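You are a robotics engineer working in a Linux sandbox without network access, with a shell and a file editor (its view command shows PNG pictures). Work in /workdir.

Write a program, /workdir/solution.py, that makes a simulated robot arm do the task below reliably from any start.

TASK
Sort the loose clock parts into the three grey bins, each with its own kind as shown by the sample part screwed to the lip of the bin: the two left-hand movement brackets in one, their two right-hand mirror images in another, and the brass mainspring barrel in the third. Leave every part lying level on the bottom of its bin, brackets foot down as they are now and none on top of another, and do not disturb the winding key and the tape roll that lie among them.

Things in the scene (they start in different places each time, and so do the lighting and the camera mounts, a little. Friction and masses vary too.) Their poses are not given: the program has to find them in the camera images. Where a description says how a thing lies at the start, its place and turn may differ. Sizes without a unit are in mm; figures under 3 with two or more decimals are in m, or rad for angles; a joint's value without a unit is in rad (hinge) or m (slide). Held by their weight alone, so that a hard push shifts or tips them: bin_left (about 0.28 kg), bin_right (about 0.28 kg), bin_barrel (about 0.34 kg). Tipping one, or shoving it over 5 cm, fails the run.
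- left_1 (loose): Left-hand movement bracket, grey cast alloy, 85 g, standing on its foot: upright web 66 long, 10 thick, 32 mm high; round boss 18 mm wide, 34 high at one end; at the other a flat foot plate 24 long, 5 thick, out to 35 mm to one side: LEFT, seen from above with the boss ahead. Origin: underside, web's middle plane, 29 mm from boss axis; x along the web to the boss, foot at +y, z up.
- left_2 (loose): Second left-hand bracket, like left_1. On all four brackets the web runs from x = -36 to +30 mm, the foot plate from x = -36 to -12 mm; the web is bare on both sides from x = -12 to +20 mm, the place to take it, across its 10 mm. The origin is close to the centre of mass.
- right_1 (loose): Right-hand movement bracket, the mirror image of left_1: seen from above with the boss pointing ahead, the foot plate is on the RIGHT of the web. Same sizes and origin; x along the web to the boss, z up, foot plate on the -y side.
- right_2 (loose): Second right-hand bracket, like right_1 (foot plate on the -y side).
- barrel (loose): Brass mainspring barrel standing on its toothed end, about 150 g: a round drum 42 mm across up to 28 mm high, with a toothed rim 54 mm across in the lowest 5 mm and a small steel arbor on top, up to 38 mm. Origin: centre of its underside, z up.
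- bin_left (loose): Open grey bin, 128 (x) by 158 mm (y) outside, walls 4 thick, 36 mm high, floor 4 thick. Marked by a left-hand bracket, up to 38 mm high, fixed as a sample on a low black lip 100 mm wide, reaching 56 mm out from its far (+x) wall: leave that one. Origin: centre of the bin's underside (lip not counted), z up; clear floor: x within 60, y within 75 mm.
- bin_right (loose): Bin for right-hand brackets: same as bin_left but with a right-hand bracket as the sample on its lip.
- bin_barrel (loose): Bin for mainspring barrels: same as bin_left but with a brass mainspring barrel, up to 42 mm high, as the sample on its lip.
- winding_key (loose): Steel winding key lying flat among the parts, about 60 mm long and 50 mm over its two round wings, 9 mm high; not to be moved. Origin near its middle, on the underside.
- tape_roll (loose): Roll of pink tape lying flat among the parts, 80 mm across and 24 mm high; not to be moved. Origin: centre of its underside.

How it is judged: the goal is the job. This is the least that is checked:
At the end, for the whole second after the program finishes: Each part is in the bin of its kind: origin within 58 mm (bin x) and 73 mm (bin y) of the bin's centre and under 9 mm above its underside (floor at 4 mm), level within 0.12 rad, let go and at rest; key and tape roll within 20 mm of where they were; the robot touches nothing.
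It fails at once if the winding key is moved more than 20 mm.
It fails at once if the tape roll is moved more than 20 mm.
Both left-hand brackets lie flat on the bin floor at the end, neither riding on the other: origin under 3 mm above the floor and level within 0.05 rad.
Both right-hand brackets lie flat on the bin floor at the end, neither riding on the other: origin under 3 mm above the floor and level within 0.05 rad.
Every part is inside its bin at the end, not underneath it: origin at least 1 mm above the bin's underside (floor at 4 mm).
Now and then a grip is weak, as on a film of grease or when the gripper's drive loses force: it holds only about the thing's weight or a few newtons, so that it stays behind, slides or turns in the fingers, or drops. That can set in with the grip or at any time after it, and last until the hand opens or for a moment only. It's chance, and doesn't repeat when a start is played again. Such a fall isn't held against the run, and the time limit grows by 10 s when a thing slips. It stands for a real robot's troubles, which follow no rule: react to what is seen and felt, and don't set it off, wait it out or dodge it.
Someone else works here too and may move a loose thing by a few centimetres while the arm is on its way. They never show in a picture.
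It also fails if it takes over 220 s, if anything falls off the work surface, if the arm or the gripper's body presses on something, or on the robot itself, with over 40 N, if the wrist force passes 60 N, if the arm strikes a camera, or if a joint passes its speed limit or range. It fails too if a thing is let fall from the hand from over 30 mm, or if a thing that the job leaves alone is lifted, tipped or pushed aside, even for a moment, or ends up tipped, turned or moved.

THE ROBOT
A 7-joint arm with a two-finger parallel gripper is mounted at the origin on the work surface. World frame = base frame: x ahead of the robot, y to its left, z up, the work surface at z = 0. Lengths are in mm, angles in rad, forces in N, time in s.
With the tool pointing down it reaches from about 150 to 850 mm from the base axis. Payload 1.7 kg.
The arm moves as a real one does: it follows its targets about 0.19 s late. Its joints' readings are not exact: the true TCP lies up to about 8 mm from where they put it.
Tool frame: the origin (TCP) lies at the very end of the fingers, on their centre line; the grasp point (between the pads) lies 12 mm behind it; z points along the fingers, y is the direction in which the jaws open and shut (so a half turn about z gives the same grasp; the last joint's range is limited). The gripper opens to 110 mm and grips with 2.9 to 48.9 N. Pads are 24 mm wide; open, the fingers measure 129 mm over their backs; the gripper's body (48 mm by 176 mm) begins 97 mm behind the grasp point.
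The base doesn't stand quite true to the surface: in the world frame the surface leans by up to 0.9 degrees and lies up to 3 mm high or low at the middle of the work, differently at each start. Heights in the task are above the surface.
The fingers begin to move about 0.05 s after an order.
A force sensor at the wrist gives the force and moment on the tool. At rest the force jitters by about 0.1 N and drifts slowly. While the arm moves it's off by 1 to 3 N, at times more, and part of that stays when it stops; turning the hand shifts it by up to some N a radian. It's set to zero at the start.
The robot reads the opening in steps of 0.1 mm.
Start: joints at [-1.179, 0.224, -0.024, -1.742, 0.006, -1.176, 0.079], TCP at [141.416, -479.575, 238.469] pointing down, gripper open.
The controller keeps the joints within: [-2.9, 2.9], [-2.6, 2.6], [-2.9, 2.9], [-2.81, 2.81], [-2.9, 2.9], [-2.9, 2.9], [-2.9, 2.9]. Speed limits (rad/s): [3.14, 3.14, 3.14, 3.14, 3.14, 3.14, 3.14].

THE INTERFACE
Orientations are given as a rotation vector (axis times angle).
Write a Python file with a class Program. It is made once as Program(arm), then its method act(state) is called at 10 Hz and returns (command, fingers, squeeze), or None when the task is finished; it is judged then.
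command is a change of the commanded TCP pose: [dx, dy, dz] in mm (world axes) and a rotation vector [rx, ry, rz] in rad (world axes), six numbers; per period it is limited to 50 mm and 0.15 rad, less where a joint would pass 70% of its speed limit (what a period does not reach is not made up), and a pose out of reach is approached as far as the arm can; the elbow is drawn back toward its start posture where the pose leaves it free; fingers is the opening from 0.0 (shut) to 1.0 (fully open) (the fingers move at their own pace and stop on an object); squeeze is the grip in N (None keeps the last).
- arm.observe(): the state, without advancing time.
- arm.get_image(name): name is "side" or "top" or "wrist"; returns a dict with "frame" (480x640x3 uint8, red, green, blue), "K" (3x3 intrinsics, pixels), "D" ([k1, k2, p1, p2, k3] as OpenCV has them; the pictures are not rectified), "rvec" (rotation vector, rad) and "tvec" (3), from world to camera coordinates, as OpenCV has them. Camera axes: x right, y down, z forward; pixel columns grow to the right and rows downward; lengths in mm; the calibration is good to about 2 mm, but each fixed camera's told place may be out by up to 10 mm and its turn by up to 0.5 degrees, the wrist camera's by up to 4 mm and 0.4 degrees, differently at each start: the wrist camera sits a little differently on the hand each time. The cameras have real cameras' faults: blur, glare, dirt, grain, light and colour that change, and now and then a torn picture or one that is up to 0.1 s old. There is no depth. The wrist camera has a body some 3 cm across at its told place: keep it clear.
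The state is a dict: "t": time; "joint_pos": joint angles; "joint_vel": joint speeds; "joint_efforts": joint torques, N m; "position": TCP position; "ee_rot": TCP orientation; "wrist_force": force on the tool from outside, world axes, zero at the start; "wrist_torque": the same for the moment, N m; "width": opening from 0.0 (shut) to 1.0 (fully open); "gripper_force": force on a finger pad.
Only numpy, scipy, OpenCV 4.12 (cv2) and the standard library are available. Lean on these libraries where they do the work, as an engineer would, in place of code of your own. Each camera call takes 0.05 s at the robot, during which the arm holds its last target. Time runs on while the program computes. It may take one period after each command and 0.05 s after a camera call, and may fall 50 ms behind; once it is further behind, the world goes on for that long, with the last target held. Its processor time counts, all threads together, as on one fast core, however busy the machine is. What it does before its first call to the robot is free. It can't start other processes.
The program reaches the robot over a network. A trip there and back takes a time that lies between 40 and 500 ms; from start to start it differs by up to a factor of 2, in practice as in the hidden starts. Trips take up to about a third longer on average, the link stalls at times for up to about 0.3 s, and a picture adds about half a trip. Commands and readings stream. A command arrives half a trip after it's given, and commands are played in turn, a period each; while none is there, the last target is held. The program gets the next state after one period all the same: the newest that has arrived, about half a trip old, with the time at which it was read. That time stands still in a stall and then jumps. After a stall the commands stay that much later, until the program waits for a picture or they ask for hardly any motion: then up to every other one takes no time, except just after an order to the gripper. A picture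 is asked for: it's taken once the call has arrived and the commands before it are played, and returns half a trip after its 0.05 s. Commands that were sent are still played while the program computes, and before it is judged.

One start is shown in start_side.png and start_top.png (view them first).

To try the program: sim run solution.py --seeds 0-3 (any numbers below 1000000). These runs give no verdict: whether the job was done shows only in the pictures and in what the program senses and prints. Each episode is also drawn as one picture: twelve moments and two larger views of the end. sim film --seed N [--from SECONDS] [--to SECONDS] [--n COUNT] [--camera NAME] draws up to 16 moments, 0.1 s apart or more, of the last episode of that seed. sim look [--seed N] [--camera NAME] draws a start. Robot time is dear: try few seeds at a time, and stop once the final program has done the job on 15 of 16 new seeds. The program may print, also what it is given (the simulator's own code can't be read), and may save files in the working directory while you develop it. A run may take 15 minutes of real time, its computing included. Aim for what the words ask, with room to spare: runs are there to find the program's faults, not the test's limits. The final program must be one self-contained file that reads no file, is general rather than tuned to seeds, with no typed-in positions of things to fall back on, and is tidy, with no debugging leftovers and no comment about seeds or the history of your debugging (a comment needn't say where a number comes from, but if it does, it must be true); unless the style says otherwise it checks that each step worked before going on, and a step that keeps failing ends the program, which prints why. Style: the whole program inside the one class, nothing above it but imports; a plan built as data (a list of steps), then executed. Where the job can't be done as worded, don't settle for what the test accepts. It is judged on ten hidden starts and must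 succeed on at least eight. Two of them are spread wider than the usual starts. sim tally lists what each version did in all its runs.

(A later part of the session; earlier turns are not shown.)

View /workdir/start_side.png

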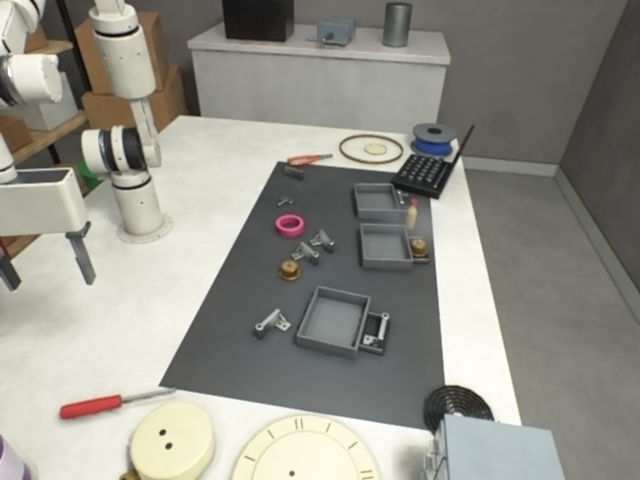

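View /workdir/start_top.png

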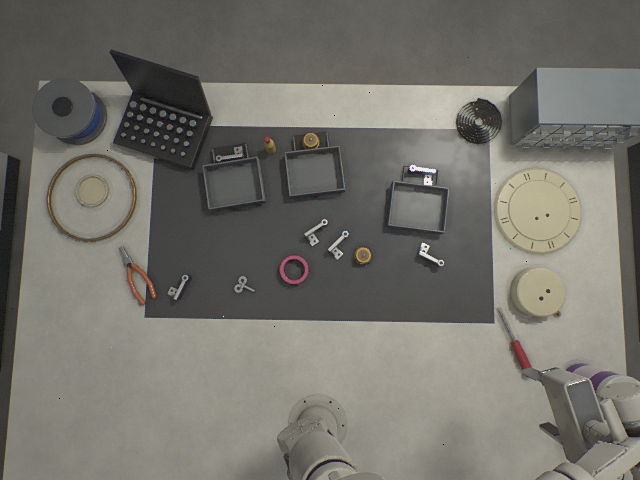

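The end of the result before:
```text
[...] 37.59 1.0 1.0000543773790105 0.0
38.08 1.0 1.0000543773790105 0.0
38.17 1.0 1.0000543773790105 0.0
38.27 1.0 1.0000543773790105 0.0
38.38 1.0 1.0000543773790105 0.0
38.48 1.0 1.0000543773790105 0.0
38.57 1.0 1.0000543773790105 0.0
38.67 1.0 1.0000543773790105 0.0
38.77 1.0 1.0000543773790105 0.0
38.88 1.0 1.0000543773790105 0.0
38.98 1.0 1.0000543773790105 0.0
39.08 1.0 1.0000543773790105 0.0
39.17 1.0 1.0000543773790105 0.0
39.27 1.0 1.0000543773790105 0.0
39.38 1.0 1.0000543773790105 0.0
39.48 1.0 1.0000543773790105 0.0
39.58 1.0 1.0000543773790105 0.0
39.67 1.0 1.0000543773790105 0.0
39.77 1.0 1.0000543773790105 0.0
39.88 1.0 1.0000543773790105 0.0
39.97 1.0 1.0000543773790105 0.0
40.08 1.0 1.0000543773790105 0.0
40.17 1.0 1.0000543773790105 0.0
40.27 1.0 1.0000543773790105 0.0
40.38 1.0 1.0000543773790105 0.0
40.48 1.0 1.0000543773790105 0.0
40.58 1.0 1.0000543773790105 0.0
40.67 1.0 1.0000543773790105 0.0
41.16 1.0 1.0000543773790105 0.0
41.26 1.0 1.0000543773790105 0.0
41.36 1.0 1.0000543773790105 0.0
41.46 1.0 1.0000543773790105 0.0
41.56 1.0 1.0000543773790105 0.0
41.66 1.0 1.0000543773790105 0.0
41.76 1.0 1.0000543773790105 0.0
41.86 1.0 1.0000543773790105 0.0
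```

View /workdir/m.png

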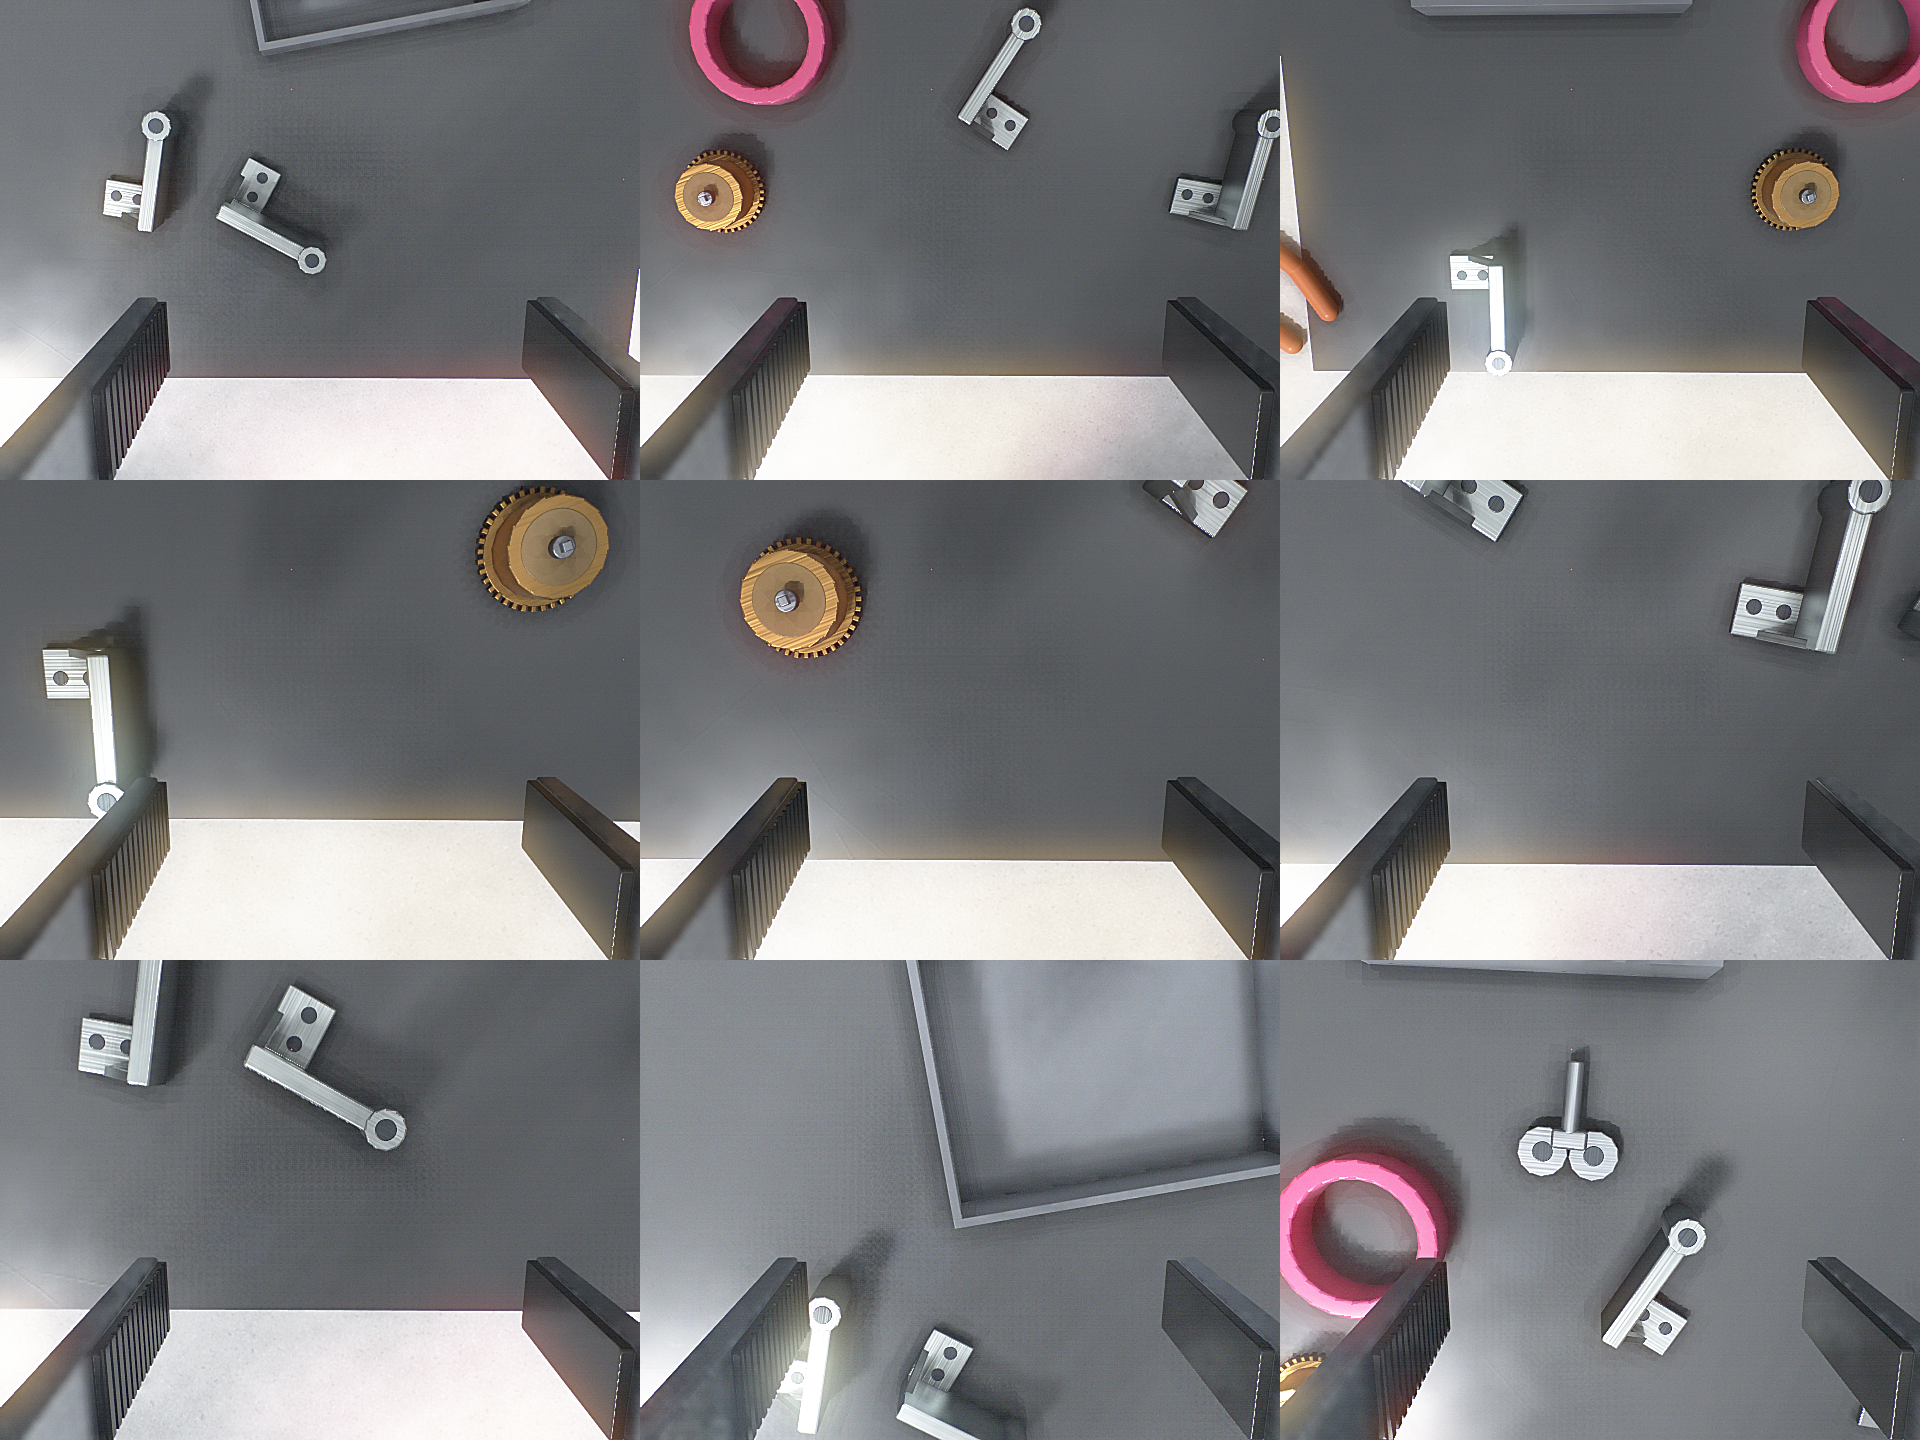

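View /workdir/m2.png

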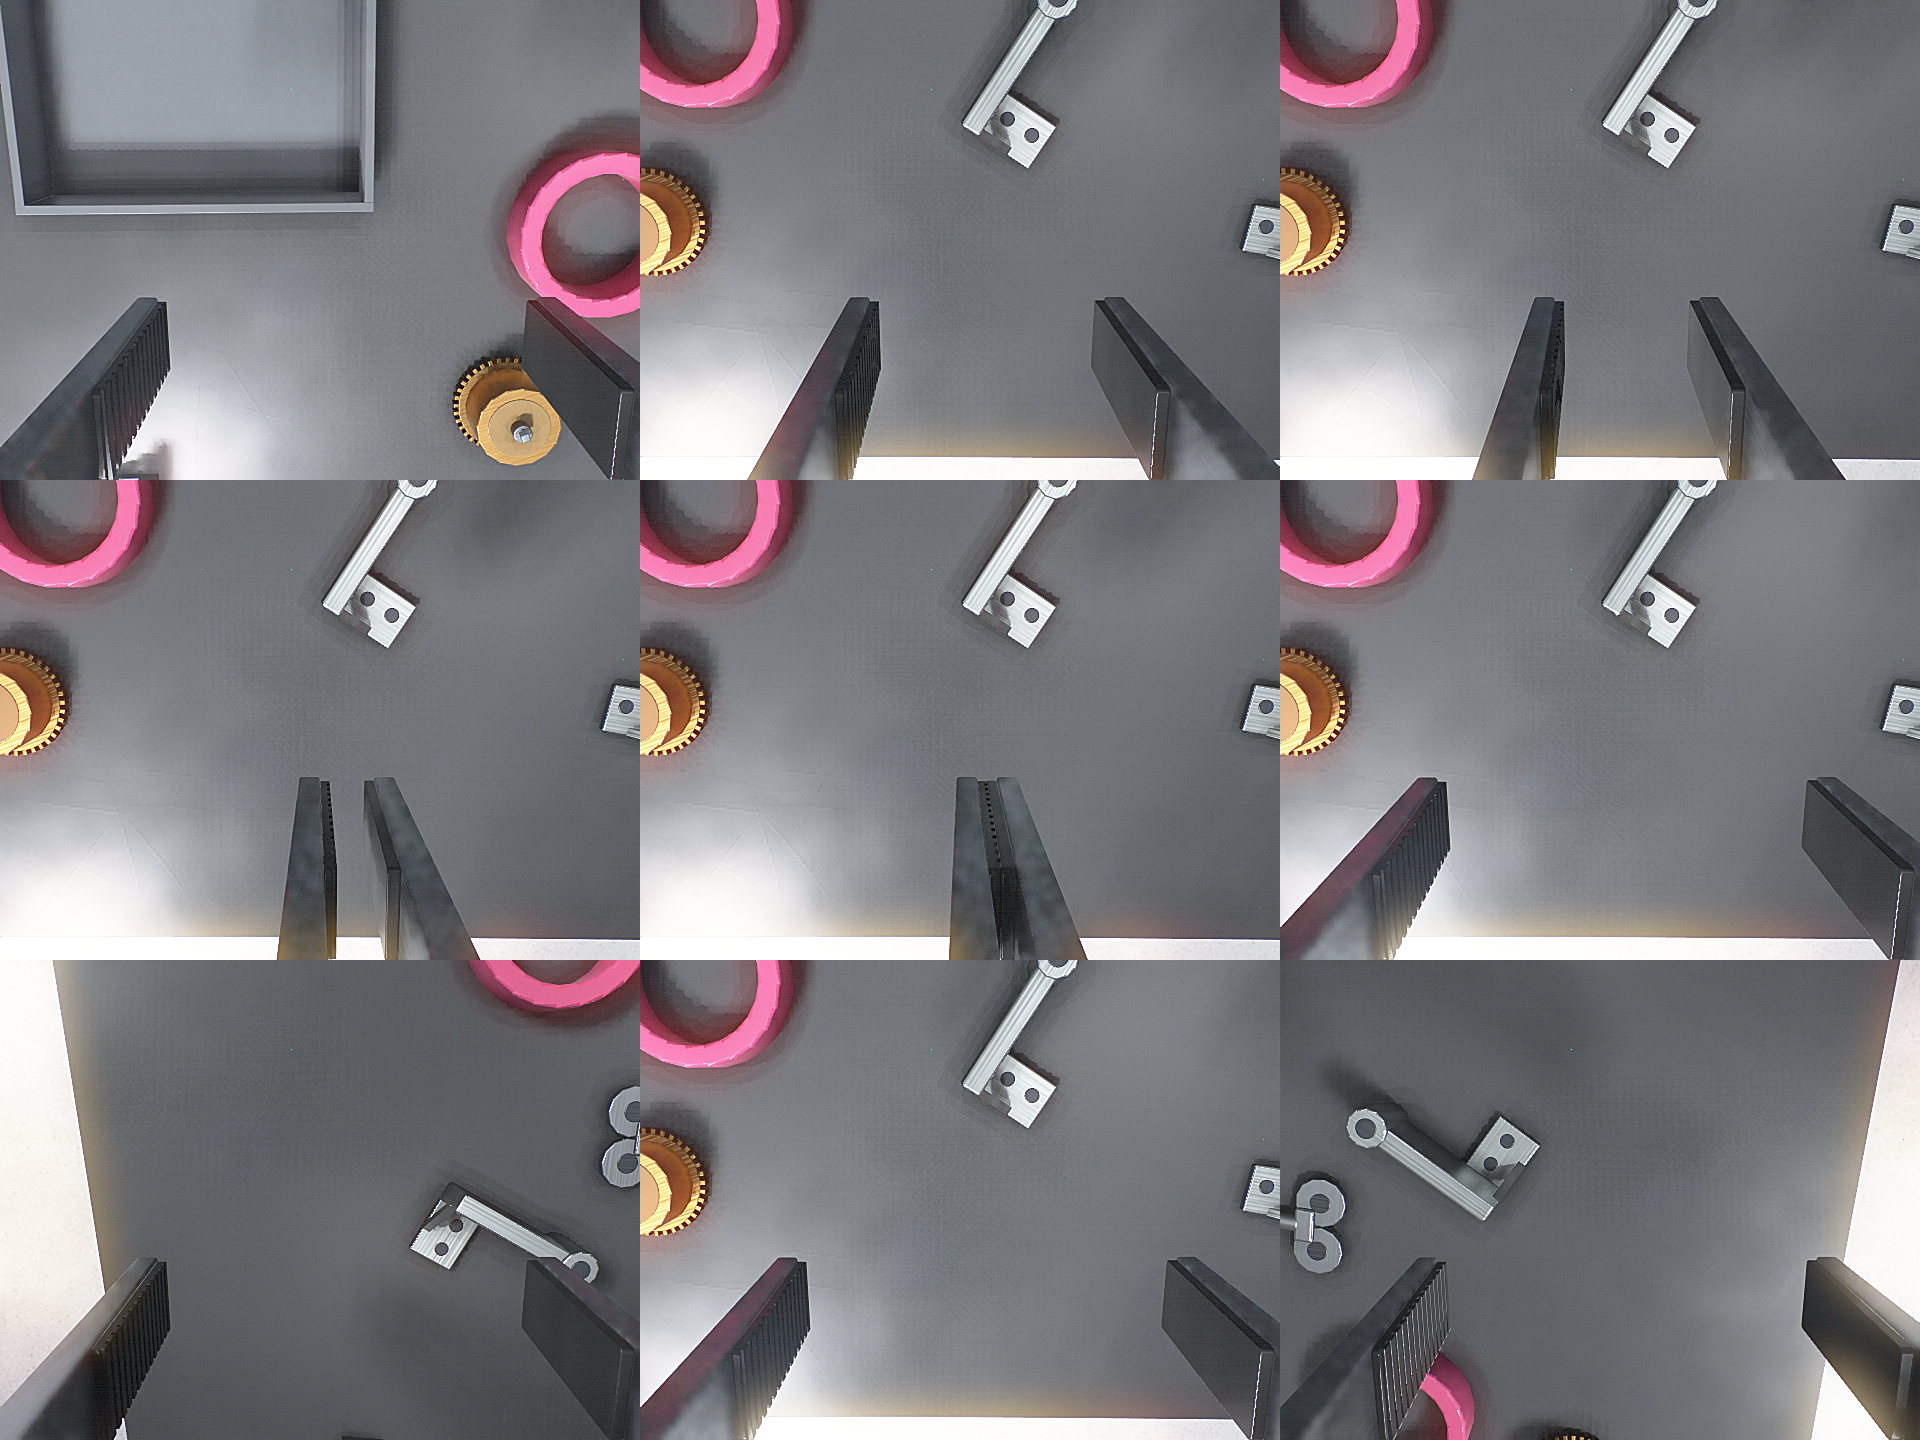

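```bash
cd /workdir; cat > dev/v2.py <<'E'
import pickle,sys,numpy as np,cv2,glob
log,im=pickle.load(open(glob.glob('dev/data/probe*')[0],'rb'))
def rect(i,c,z,h=60,res=0.2):
    u=np.arange(-h,h,res); X,Y=np.meshgrid(u,u)
    P=np.c_[c[0]-Y.ravel(),c[1]-X.ravel(),np.full(X.size,z)]
    q=cv2.projectPoints(P,i['rvec'],i['tvec'],i['K'],i['D'])[0].reshape(*X.shape,2).astype('f')
    o=cv2.remap(i['frame'][...,::-1].copy(),q,None,cv2.INTER_CUBIC)
    o[::50,::5]=(0,255,0);o[::5,::50]=(0,255,0)
    return o
a=[rect(im[10][1],(395,-240),32),rect(im[10][1],(395,-240),5),rect(im[12][1],(555,25),6),rect(im[8][1],(385,170),28)]
a.append(cv2.resize(im[3][1]['frame'][270:420,80:230,::-1],(600,600),interpolation=cv2.INTER_CUBIC))
a.append(cv2.resize(im[3][1]['frame'][270:420,490:640,::-1],(600,600),interpolation=cv2.INTER_CUBIC))
cv2.imwrite('m.png',np.vstack([np.hstack(a[:3]),np.hstack(a[3:])]))
E
python3 dev/v2.py
for s in $(seq 7 26); do sim look --seed $s --camera top; done >/dev/null
python3 -c "
import cv2,numpy as np
I=[cv2.imread(f'pics/look_{i}.png')[80:360,90:560] for i in range(8,28)]
cv2.imwrite('m2.png',np.vstack([np.hstack(I[k:k+4]) for k in range(0,20,4)]))"
```

View /workdir/m.png

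View /workdir/m2.png

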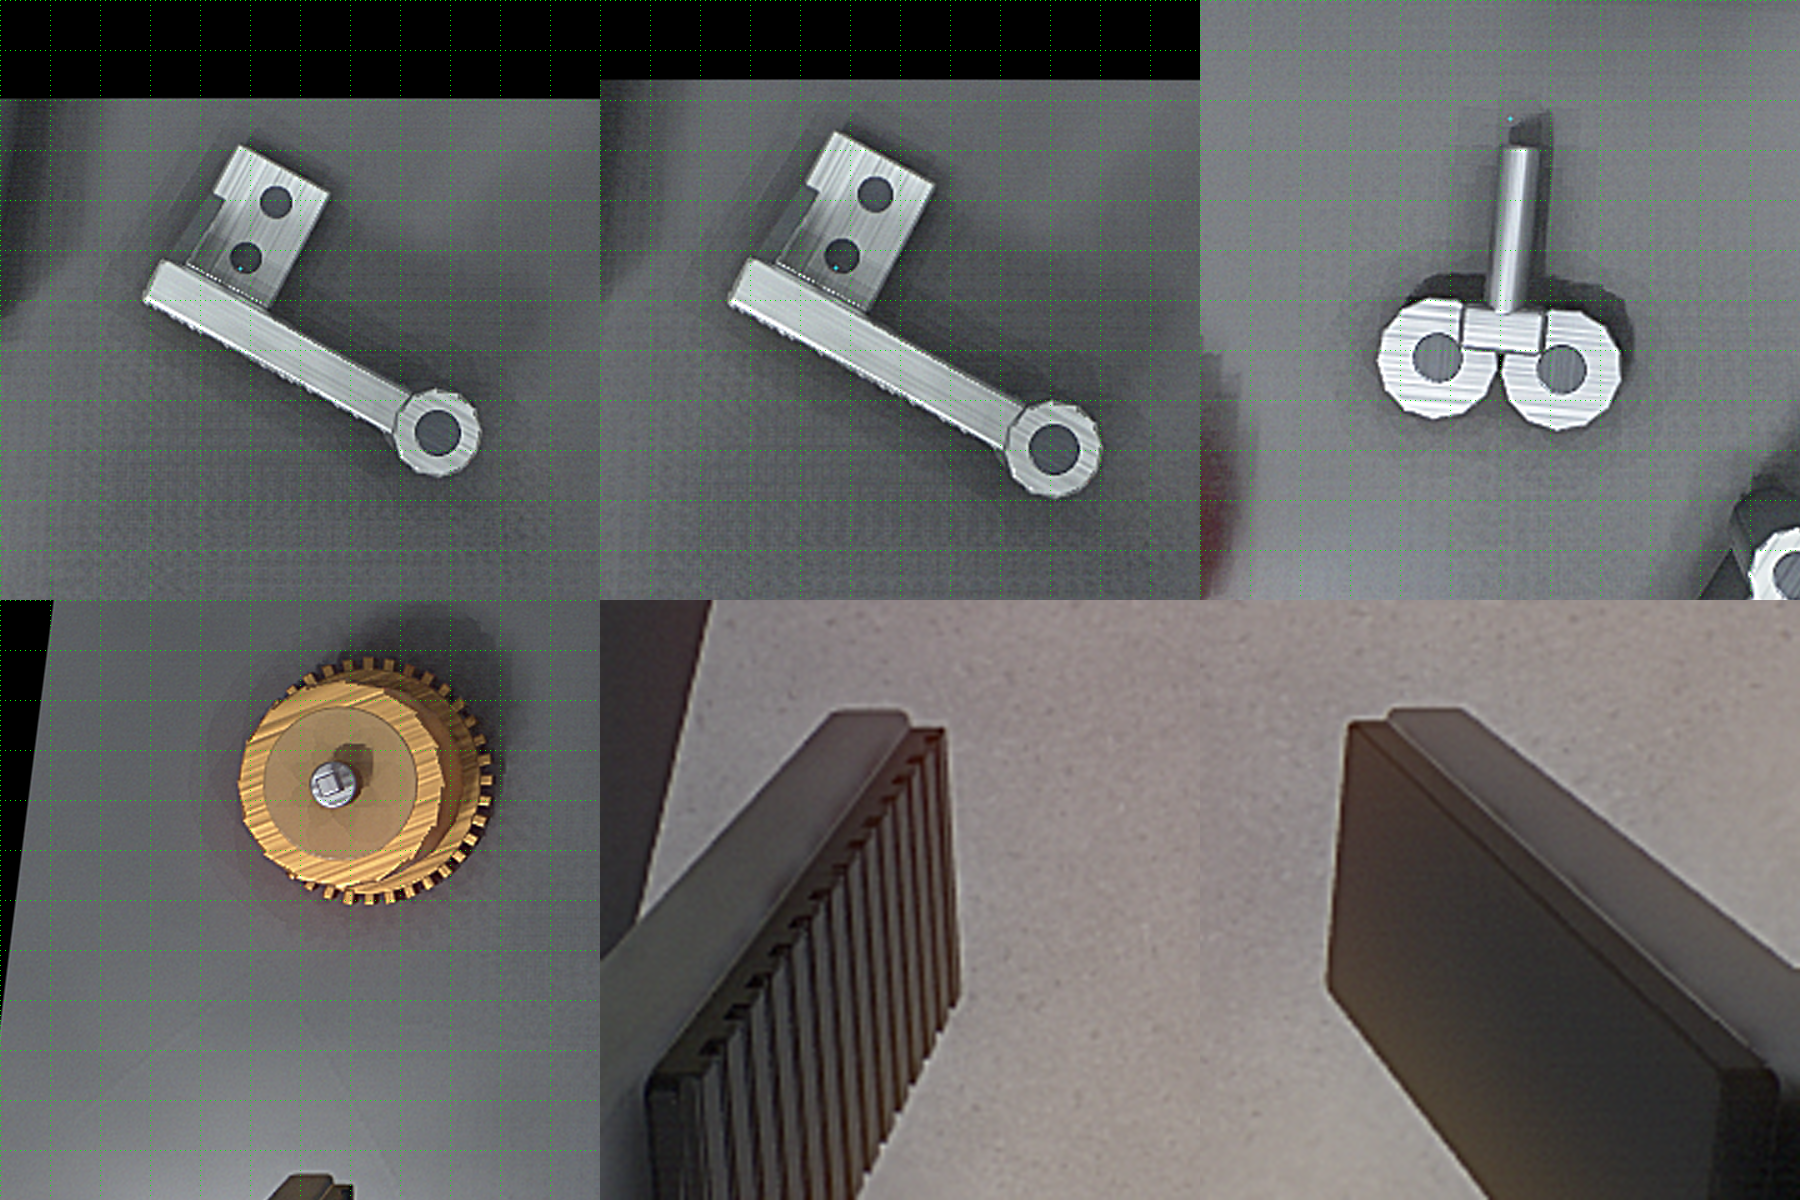

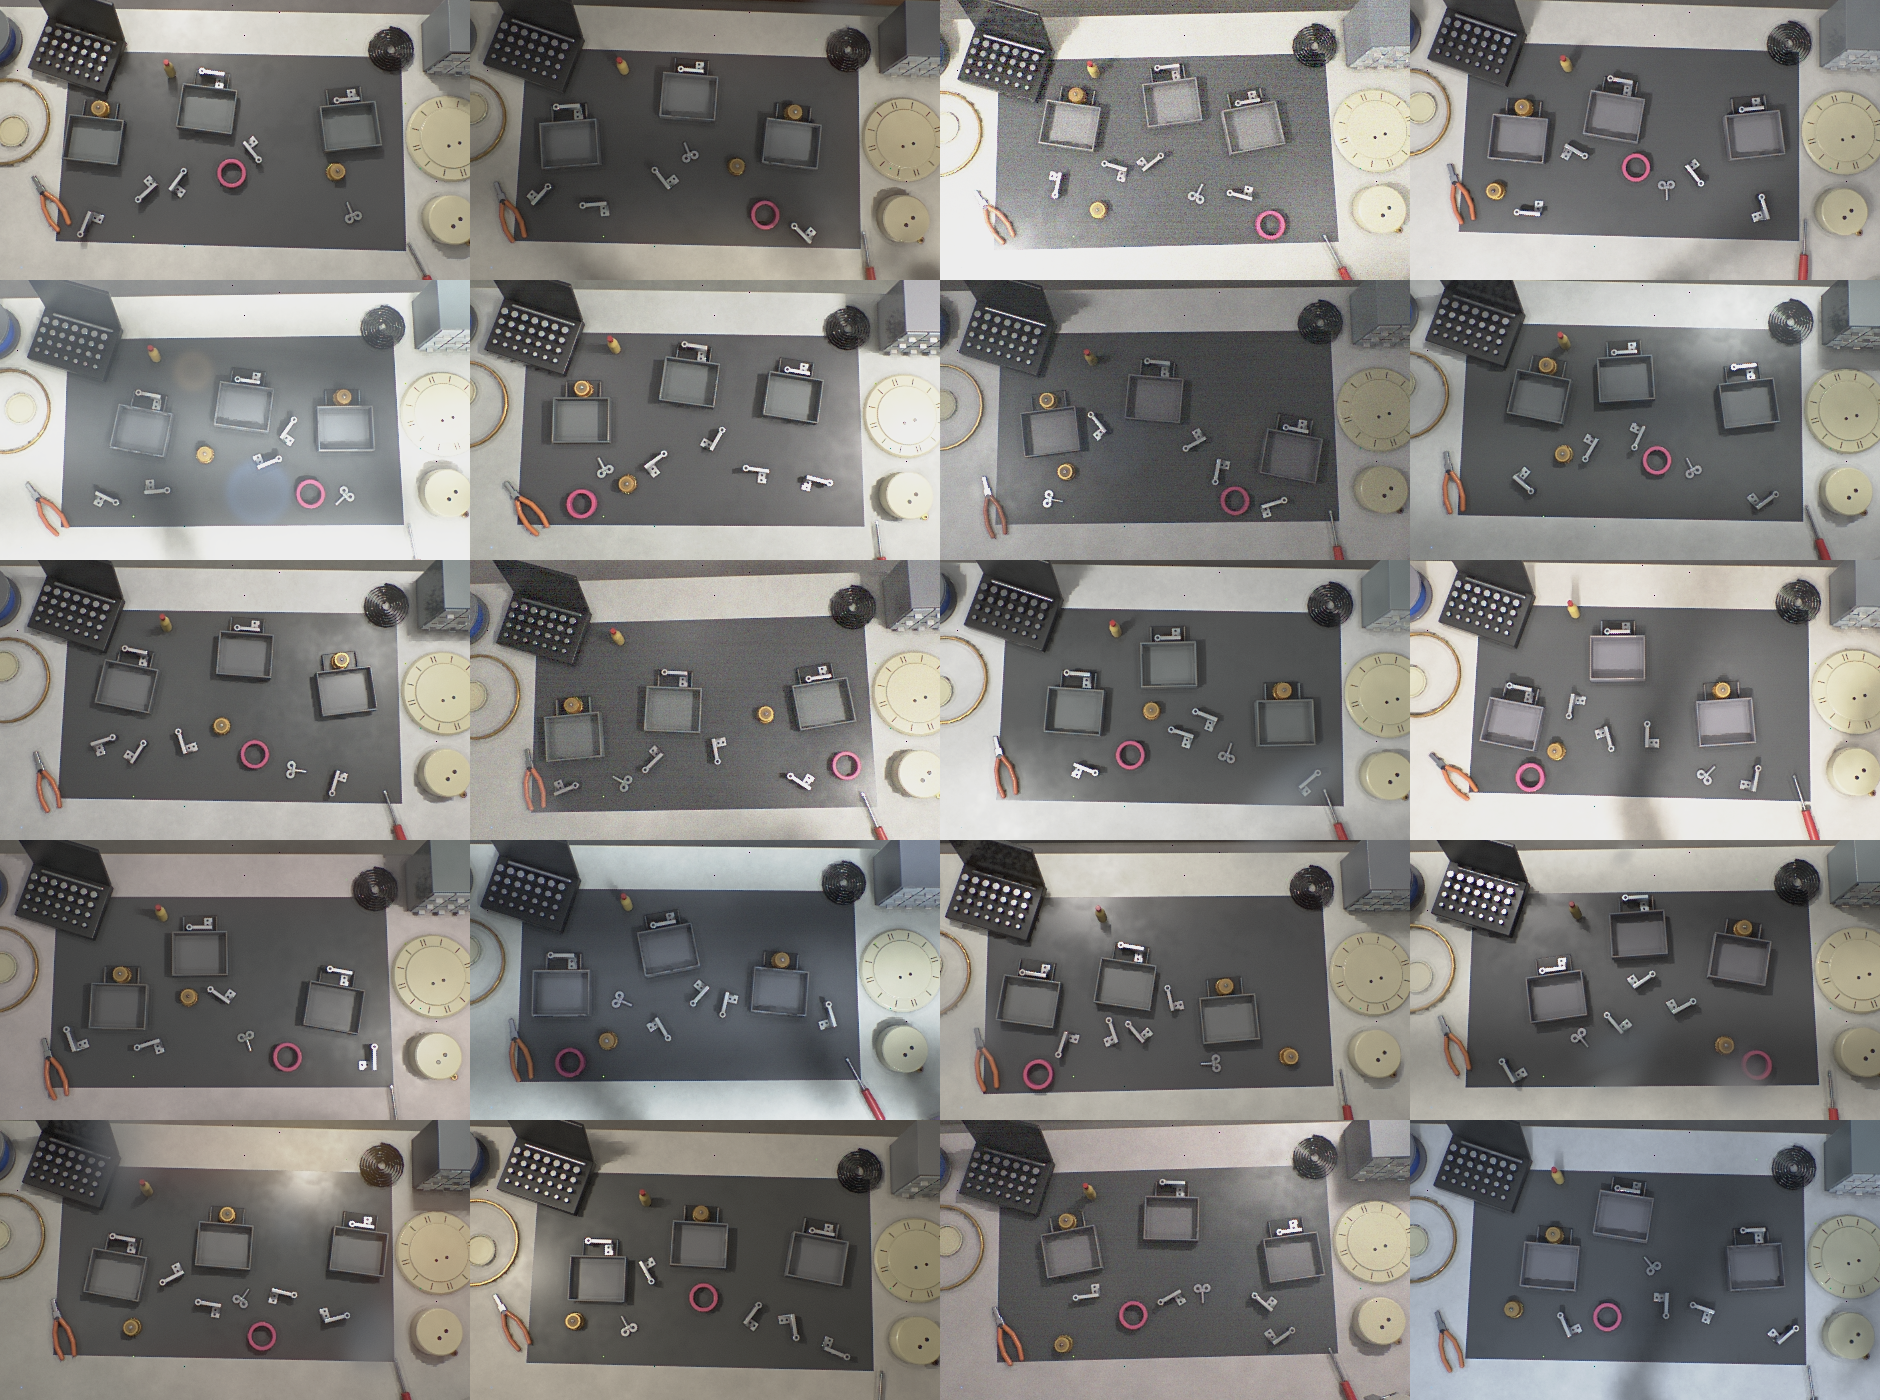

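```bash
cd /workdir; cat > dev/per.py <<'E'
import cv2
import numpy as np
from scipy.ndimage import map_coordinates
from scipy.optimize import least_squares
from scipy.spatial.transform import Rotation


class Program:
    def __init__(self, arm):
        self.shapes = self.build_shapes()

    @staticmethod
    def line(a, b, z, step=2.5):
        a, b = np.array(a, float), np.array(b, float)
        length = np.linalg.norm(b - a)
        count = max(2, round(length / step))
        along = (b - a) / length
        xy = a + np.outer((np.arange(count) + 0.5) / count, b - a)
        return np.c_[xy, np.tile([z, -along[1], along[0], 0], (count, 1))]

    @staticmethod
    def ring(centre, radius, z, bright=True, span=np.pi, step=2.5):
        count = max(8, round(2 * span * radius / step))
        angle = span * ((2 * np.arange(count) + 1) / count - 1)
        out = np.c_[np.cos(angle), np.sin(angle), np.zeros(count)]
        return np.c_[[*centre, z] + radius * out, -out if bright else out]

    def box(self, hx, hy, z, bright=True, step=2.5):
        corners = [(-hx, -hy), (hx, -hy), (hx, hy), (-hx, hy)][::1 if bright else -1]
        return np.vstack([self.line(corners[i - 1], corners[i], z, step) for i in range(4)])

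    def build_shapes(self):
        line, ring = self.line, self.ring
        left = np.vstack([
            line((-36, -5), (20, -5), 32), line((20, 5), (-12, 5), 32), line((-36, 5), (-36, -5), 32),
            ring((29, 0), 8.8, 34, span=2.4, step=2), ring((29, 0), 4.6, 34, False, step=2),
            line((-12, 7), (-12, 35), 5), line((-12, 35), (-36, 35), 5), line((-36, 35), (-36, 24), 5),
            ring((-21, 13.5), 3.5, 5, False), ring((-21, 27.5), 3.5, 5, False)])
        key = np.vstack([ring((-17, y), r, 6, r > 6) for y in (-12.5, 12.5) for r in (12, 5)]
                        + [line((-6, -3.5), (26, -3.5), 6), line((26, 3.5), (-6, 3.5), 6)])
        return {"left": left, "right": left * [1, -1, 1, 1, -1, 1], "key": key,
                "barrel": np.vstack([ring((0, 0), 20.8, 28), ring((0, 0), 4.5, 33, False)]),
                "tape": np.vstack([ring((0, 0), 40, 24), ring((0, 0), 29, 24, False)]),
                "bin": np.vstack([self.box(64, 79, 36, step=5), self.box(60, 75, 36, False, step=5)])}

    @staticmethod
    def placed(edges, pose):
        turn = Rotation.from_euler("z", pose[3]).as_matrix()
        return np.c_[edges[:, :3] @ turn.T + pose[:3], edges[:, 3:] @ turn.T]

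    @staticmethod
    def project(view, points):
        image = points @ view["P"][:, :3].T + view["P"][:, 3]
        return image[:, :2] / image[:, 2:]

    def make_view(self, shot):
        K = np.array(shot["K"], float)
        R = Rotation.from_rotvec(np.ravel(shot["rvec"])).as_matrix()
        rgb = cv2.undistort(shot["frame"], K, np.array(shot["D"], float)).astype(np.float32)
        r, g, b = cv2.split(cv2.GaussianBlur(rgb, (0, 0), 0.7))
        clear = np.zeros(r.shape, np.uint8)
        clear[5:-5, 5:-5] = 1
        return {"P": K @ np.c_[R, np.ravel(shot["tvec"])], "clear": clear, "eye": -R.T @ np.ravel(shot["tvec"]),
                "grey": (r + g + b) / 3, "brass": (r+g)/2 - b, "pink": r - g}

    def channel(self, name):
        return {"barrel": "brass", "tape": "pink"}.get(name, "grey")

    def search(self, view, name, centre, half, cell, yaws, count):
        edges = self.shapes[name]
        reach = int(np.hypot(edges[:, 0], edges[:, 1]).max() / cell) + 2
        nx, ny = (int(h / cell) for h in half)
        size = (2 * (nx + reach) + 1, 2 * (ny + reach) + 1)
        corner = np.array(centre[:2]) - cell * np.array([nx + reach, ny + reach])
        scale = np.linalg.norm(np.diff(self.project(view, np.array([centre[:3]] * 2) + [[0, 0, 0], [cell, 0, 0]]), axis=0))
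        image = cv2.GaussianBlur(view[self.channel(name)], (0, 0), max(0.3, 0.5 * scale))
        layers = []
        level = np.round(edges[:, 2] / 13.0-0.1)
        for k in np.unique(level):
            z = centre[2] + edges[level == k, 2].mean()
            H = view["P"] @ [[cell, 0, corner[0]], [0, cell, corner[1]], [0, 0, z], [0, 0, 1]]
            flat = cv2.warpPerspective(image, H, size, flags=cv2.INTER_LINEAR | cv2.WARP_INVERSE_MAP)
            clear = cv2.warpPerspective(view["clear"], H, size, flags=cv2.INTER_NEAREST | cv2.WARP_INVERSE_MAP)
            clear = cv2.erode(clear, None)
            slope = np.dstack([cv2.Sobel(flat, -1, 1, 0, scale=1 / 8), cv2.Sobel(flat, -1, 0, 1, scale=1 / 8)])
            steep = np.linalg.norm(slope, axis=2)
            floor = max(1.5, 3 * np.median(steep[clear > 0])) if clear.any() else 1.5
            layers.append((level == k, slope * (clear / np.hypot(steep, floor))[..., None].astype(np.float32)))
        best = np.full((2 * ny + 1, 2 * nx + 1), -1, np.float32)
        best_yaw = np.zeros_like(best)
        for yaw in yaws:
            turned = self.placed(edges, np.array([0, 0, 0, yaw]))
            col, row = (np.round(turned[:, :2] / cell).astype(int) + reach).T
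            score = 0
            for member, field in layers:
                kernel = np.zeros((2 * reach + 1, 2 * reach + 1, 2), np.float32)
                np.add.at(kernel, (row[member], col[member]), turned[member, 3:5] / len(edges))
                score = score + cv2.matchTemplate(field, kernel, cv2.TM_CCORR)
            best_yaw[score > best] = yaw
            best = np.maximum(best, score)
        found = []
        for _ in range(count):
            _, score, _, (col, row) = cv2.minMaxLoc(best)
            found.append((score, np.array([centre[0] + (col - nx) * cell, centre[1] + (row - ny) * cell, centre[2], best_yaw[row, col]])))
            cv2.circle(best, (col, row), int(0.7 * reach), -1, -1)
        return found

    def fit_edges(self, view, channel, model, start, slack, reaches=(7, 4, 2.5)):
        image, value = view[channel], np.array(start, float)
        for reach in reaches:
            edges = model(value)
            pixel = self.project(view, edges[:, :3])
            normal = self.project(view, edges[:, :3] + edges[:, 3:]) - pixel
            normal /= np.linalg.norm(normal, axis=1, keepdims=True)
            seen = map_coordinates(view["clear"], pixel.T[::-1], order=0) > 0
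            steps = np.arange(-reach - 1, reach + 1.01, 0.25)
            probes = pixel[:, None] + steps[:, None] * normal[:, None]
            across = normal[:, None, ::-1] * [1, -1]
            profile = sum(map_coordinates(image, (probes + k * across).transpose(2, 0, 1)[::-1], order=1, mode="nearest")
                          for k in (-1.5, 0, 1.5)) / 3
            rise = profile[:, 8:] - profile[:, :-8]
            peak = np.argmax(rise * (1 - 0.4 * (steps[4:-4] / reach) ** 2), axis=1)
            strength = rise[np.arange(len(peak)), peak]
            target = pixel + steps[4:-4][peak, None] * normal
            use = seen & (strength > 4)
            if use.sum() < 12:
                return 0.0, value

            def misfit(v):
                error = np.sum((self.project(view, model(v)[use, :3]) - target[use]) * normal[use], axis=1)
                return np.r_[error, (v - start) / slack]
            solved = least_squares(misfit, value, loss="cauchy", f_scale=reach / 4, x_scale=slack, max_nfev=12)
            value = solved.x
        agree = np.sum(np.abs(solved.fun[:use.sum()]) < 1.1)
        return agree / max(seen.sum(), 0.6 * len(seen)), value
E
cat > dev/t1.py <<'E'
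import pickle,sys,numpy as np,cv2,glob,time
sys.path.insert(0,'dev'); from per import Program
cv2.setNumThreads(1)
np.set_printoptions(precision=2,suppress=True,linewidth=160)
log,im=pickle.load(open(glob.glob('dev/data/probe*')[0],'rb'))
p=Program(None); out=[]
for n in list(range(1,7))+list(range(8,28)):
    sh=dict(im[0][1]); sh['frame']=cv2.imread(f'pics/look_{n}.png')[...,::-1].copy()
    v=p.make_view(sh); o=cv2.resize(sh['frame'][...,::-1],None,fx=1.5,fy=1.5); t=time.process_time(); s=f'{n}'
    for name,yaws,c,col in (('bin',np.arange(-1.5,1.5,.03),4,(0,255,0)),('left',np.arange(0,6.28,.1),4,(0,0,255)),('right',np.arange(0,6.28,.1),4,(255,0,0)),('barrel',[0],3,(0,255,255)),('tape',[0],2,(255,255,0)),('key',np.arange(0,6.28,.2),2,(255,0,255))):
        f=p.search(v,name,np.array([450,0,0.]),(290,480),2.0,yaws,c)
        s+=f' {name} '+str(np.array([a for a,b in f]))
        for a,b in f[:-1]:
            for q in p.project(v,p.placed(p.shapes[name],b)[::2,:3]): o[int(q[1]*1.5+.5),int(q[0]*1.5+.5)]=col
    print(s,round(time.process_time()-t,2)); out.append(o[150:520,170:800])
cv2.imwrite('m.png',np.vstack([np.hstack(out[k:k+3]) for k in range(0,12,3)]))
E
python3 dev/t1.py
```

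```text
1 bin [0.84 0.82 0.81 0.39] left [0.92 0.91 0.87 0.59] right [0.93 0.88 0.68 0.62] barrel [0.97 0.97 0.54] tape [1.   0.26] key [0.88 0.63] 10.58
2 bin [0.63 0.58 0.56 0.33] left [0.92 0.91 0.9  0.6 ] right [0.9  0.89 0.85 0.64] barrel [0.84 0.72 0.39] tape [0.99 0.27] key [0.81 0.64] 11.59
3 bin [0.74 0.73 0.68 0.29] left [0.92 0.9  0.9  0.64] right [0.92 0.92 0.64 0.62] barrel [0.96 0.94 0.48] tape [0.99 0.34] key [0.88 0.61] 10.96
4 bin [0.73 0.63 0.48 0.3 ] left [0.95 0.93 0.91 0.62] right [0.92 0.92 0.87 0.63] barrel [0.96 0.93 0.47] tape [0.99 0.29] key [0.84 0.62] 11.66
5 bin [0.91 0.86 0.72 0.32] left [0.95 0.9  0.64 0.63] right [0.93 0.93 0.88 0.66] barrel [0.89 0.6  0.55] tape [1.  0.3] key [0.81 0.61] 11.0
6 bin [0.77 0.68 0.67 0.31] left [0.93 0.9  0.64 0.63] right [0.93 0.92 0.92 0.65] barrel [0.8  0.75 0.56] tape [0.98 0.28] key [0.86 0.65] 11.17
8 bin [0.71 0.62 0.59 0.36] left [0.96 0.95 0.63 0.63] right [0.95 0.94 0.87 0.63] barrel [0.9  0.77 0.51] tape [1.   0.26] key [0.87 0.63] 11.58
9 bin [0.85 0.74 0.69 0.33] left [0.91 0.9  0.85 0.62] right [0.93 0.88 0.63 0.62] barrel [0.97 0.93 0.41] tape [0.99 0.23] key [0.88 0.63] 11.73
10 bin [0.73 0.67 0.66 0.3 ] left [0.95 0.91 0.61 0.58] right [0.93 0.91 0.85 0.6 ] barrel [0.87 0.84 0.39] tape [0.96 0.33] key [0.85 0.63] 11.3
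11 bin [0.84 0.79 0.79 0.32] left [0.94 0.93 0.64 0.57] right [0.91 0.9  0.87 0.61] barrel [0.92 0.9  0.52] tape [1.   0.27] key [0.89 0.63] 11.89
12 bin [0.76 0.73 0.64 0.38] left [0.94 0.93 0.92 0.61] right [0.92 0.92 0.92 0.63] barrel [0.97 0.96 0.43] tape [0.99 0.24] key [0.85 0.65] 11.5
13 bin [0.78 0.67 0.66 0.35] left [0.94 0.92 0.64 0.61] right [0.95 0.88 0.88 0.64] barrel [0.96 0.96 0.53] tape [0.99 0.31] key [0.83 0.68] 12.1
14 bin [0.68 0.64 0.51 0.28] left [0.92 0.89 0.67 0.61] right [0.92 0.9  0.85 0.61] barrel [0.95 0.9  0.43] tape [0.98 0.29] key [0.83 0.66] 12.43
15 bin [0.72 0.63 0.62 0.33] left [0.94 0.92 0.9  0.59] right [0.95 0.93 0.63 0.59] barrel [0.96 0.93 0.5 ] tape [0.99 0.28] key [0.86 0.61] 11.21
16 bin [0.71 0.66 0.36 0.28] left [0.9  0.9  0.89 0.65] right [0.95 0.93 0.61 0.57] barrel [0.96 0.94 0.49] tape [0.99 0.31] key [0.85 0.63] 12.61
17 bin [0.76 0.65 0.57 0.29] left [0.93 0.92 0.92 0.59] right [0.92 0.9  0.88 0.6 ] barrel [0.92 0.75 0.49] tape [0.97 0.26] key [0.84 0.62] 11.19
18 bin [0.86 0.84 0.79 0.4 ] left [0.96 0.96 0.95 0.64] right [0.91 0.88 0.64 0.64] barrel [0.93 0.91 0.55] tape [0.99 0.31] key [0.87 0.6 ] 11.84
19 bin [0.88 0.77 0.66 0.34] left [0.95 0.93 0.91 0.63] right [0.96 0.95 0.65 0.61] barrel [0.96 0.95 0.67] tape [0.99 0.29] key [0.84 0.63] 11.46
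20 bin [0.83 0.63 0.48 0.3 ] left [0.95 0.94 0.94 0.62] right [0.95 0.93 0.9  0.66] barrel [0.95 0.92 0.47] tape [0.99 0.24] key [0.87 0.63] 11.17
21 bin [0.79 0.71 0.65 0.31] left [0.91 0.91 0.9  0.63] right [0.94 0.86 0.84 0.6 ] barrel [0.96 0.86 0.53] tape [0.98 0.27] key [0.83 0.61] 11.11
22 bin [0.82 0.61 0.58 0.31] left [0.91 0.87 0.87 0.62] right [0.96 0.93 0.89 0.66] barrel [0.95 0.92 0.58] tape [0.99 0.25] key [0.87 0.63] 11.15
23 bin [0.65 0.6  0.57 0.28] left [0.95 0.92 0.62 0.59] right [0.95 0.91 0.91 0.54] barrel [0.91 0.83 0.44] tape [0.96 0.22] key [0.89 0.64] 11.52
24 bin [0.67 0.65 0.51 0.31] left [0.96 0.94 0.91 0.61] right [0.94 0.86 0.86 0.66] barrel [0.97 0.95 0.55] tape [0.99 0.28] key [0.85 0.63] 10.74
25 bin [0.79 0.78 0.58 0.32] left [0.94 0.94 0.88 0.61] right [0.95 0.93 0.85 0.71] barrel [0.98 0.95 0.46] tape [0.99 0.23] key [0.81 0.65] 10.93
26 bin [0.65 0.57 0.56 0.31] left [0.94 0.92 0.6  0.54] right [0.91 0.9  0.89 0.63] barrel [0.92 0.92 0.5 ] tape [0.99 0.31] key [0.87 0.6 ] 10.33
27 bin [0.81 0.76 0.66 0.31] left [0.92 0.91 0.89 0.64] right [0.93 0.92 0.62 0.58] barrel [0.94 0.92 0.48] tape [0.99 0.26] key [0.86 0.61] 11.24
```

View /workdir/m.png

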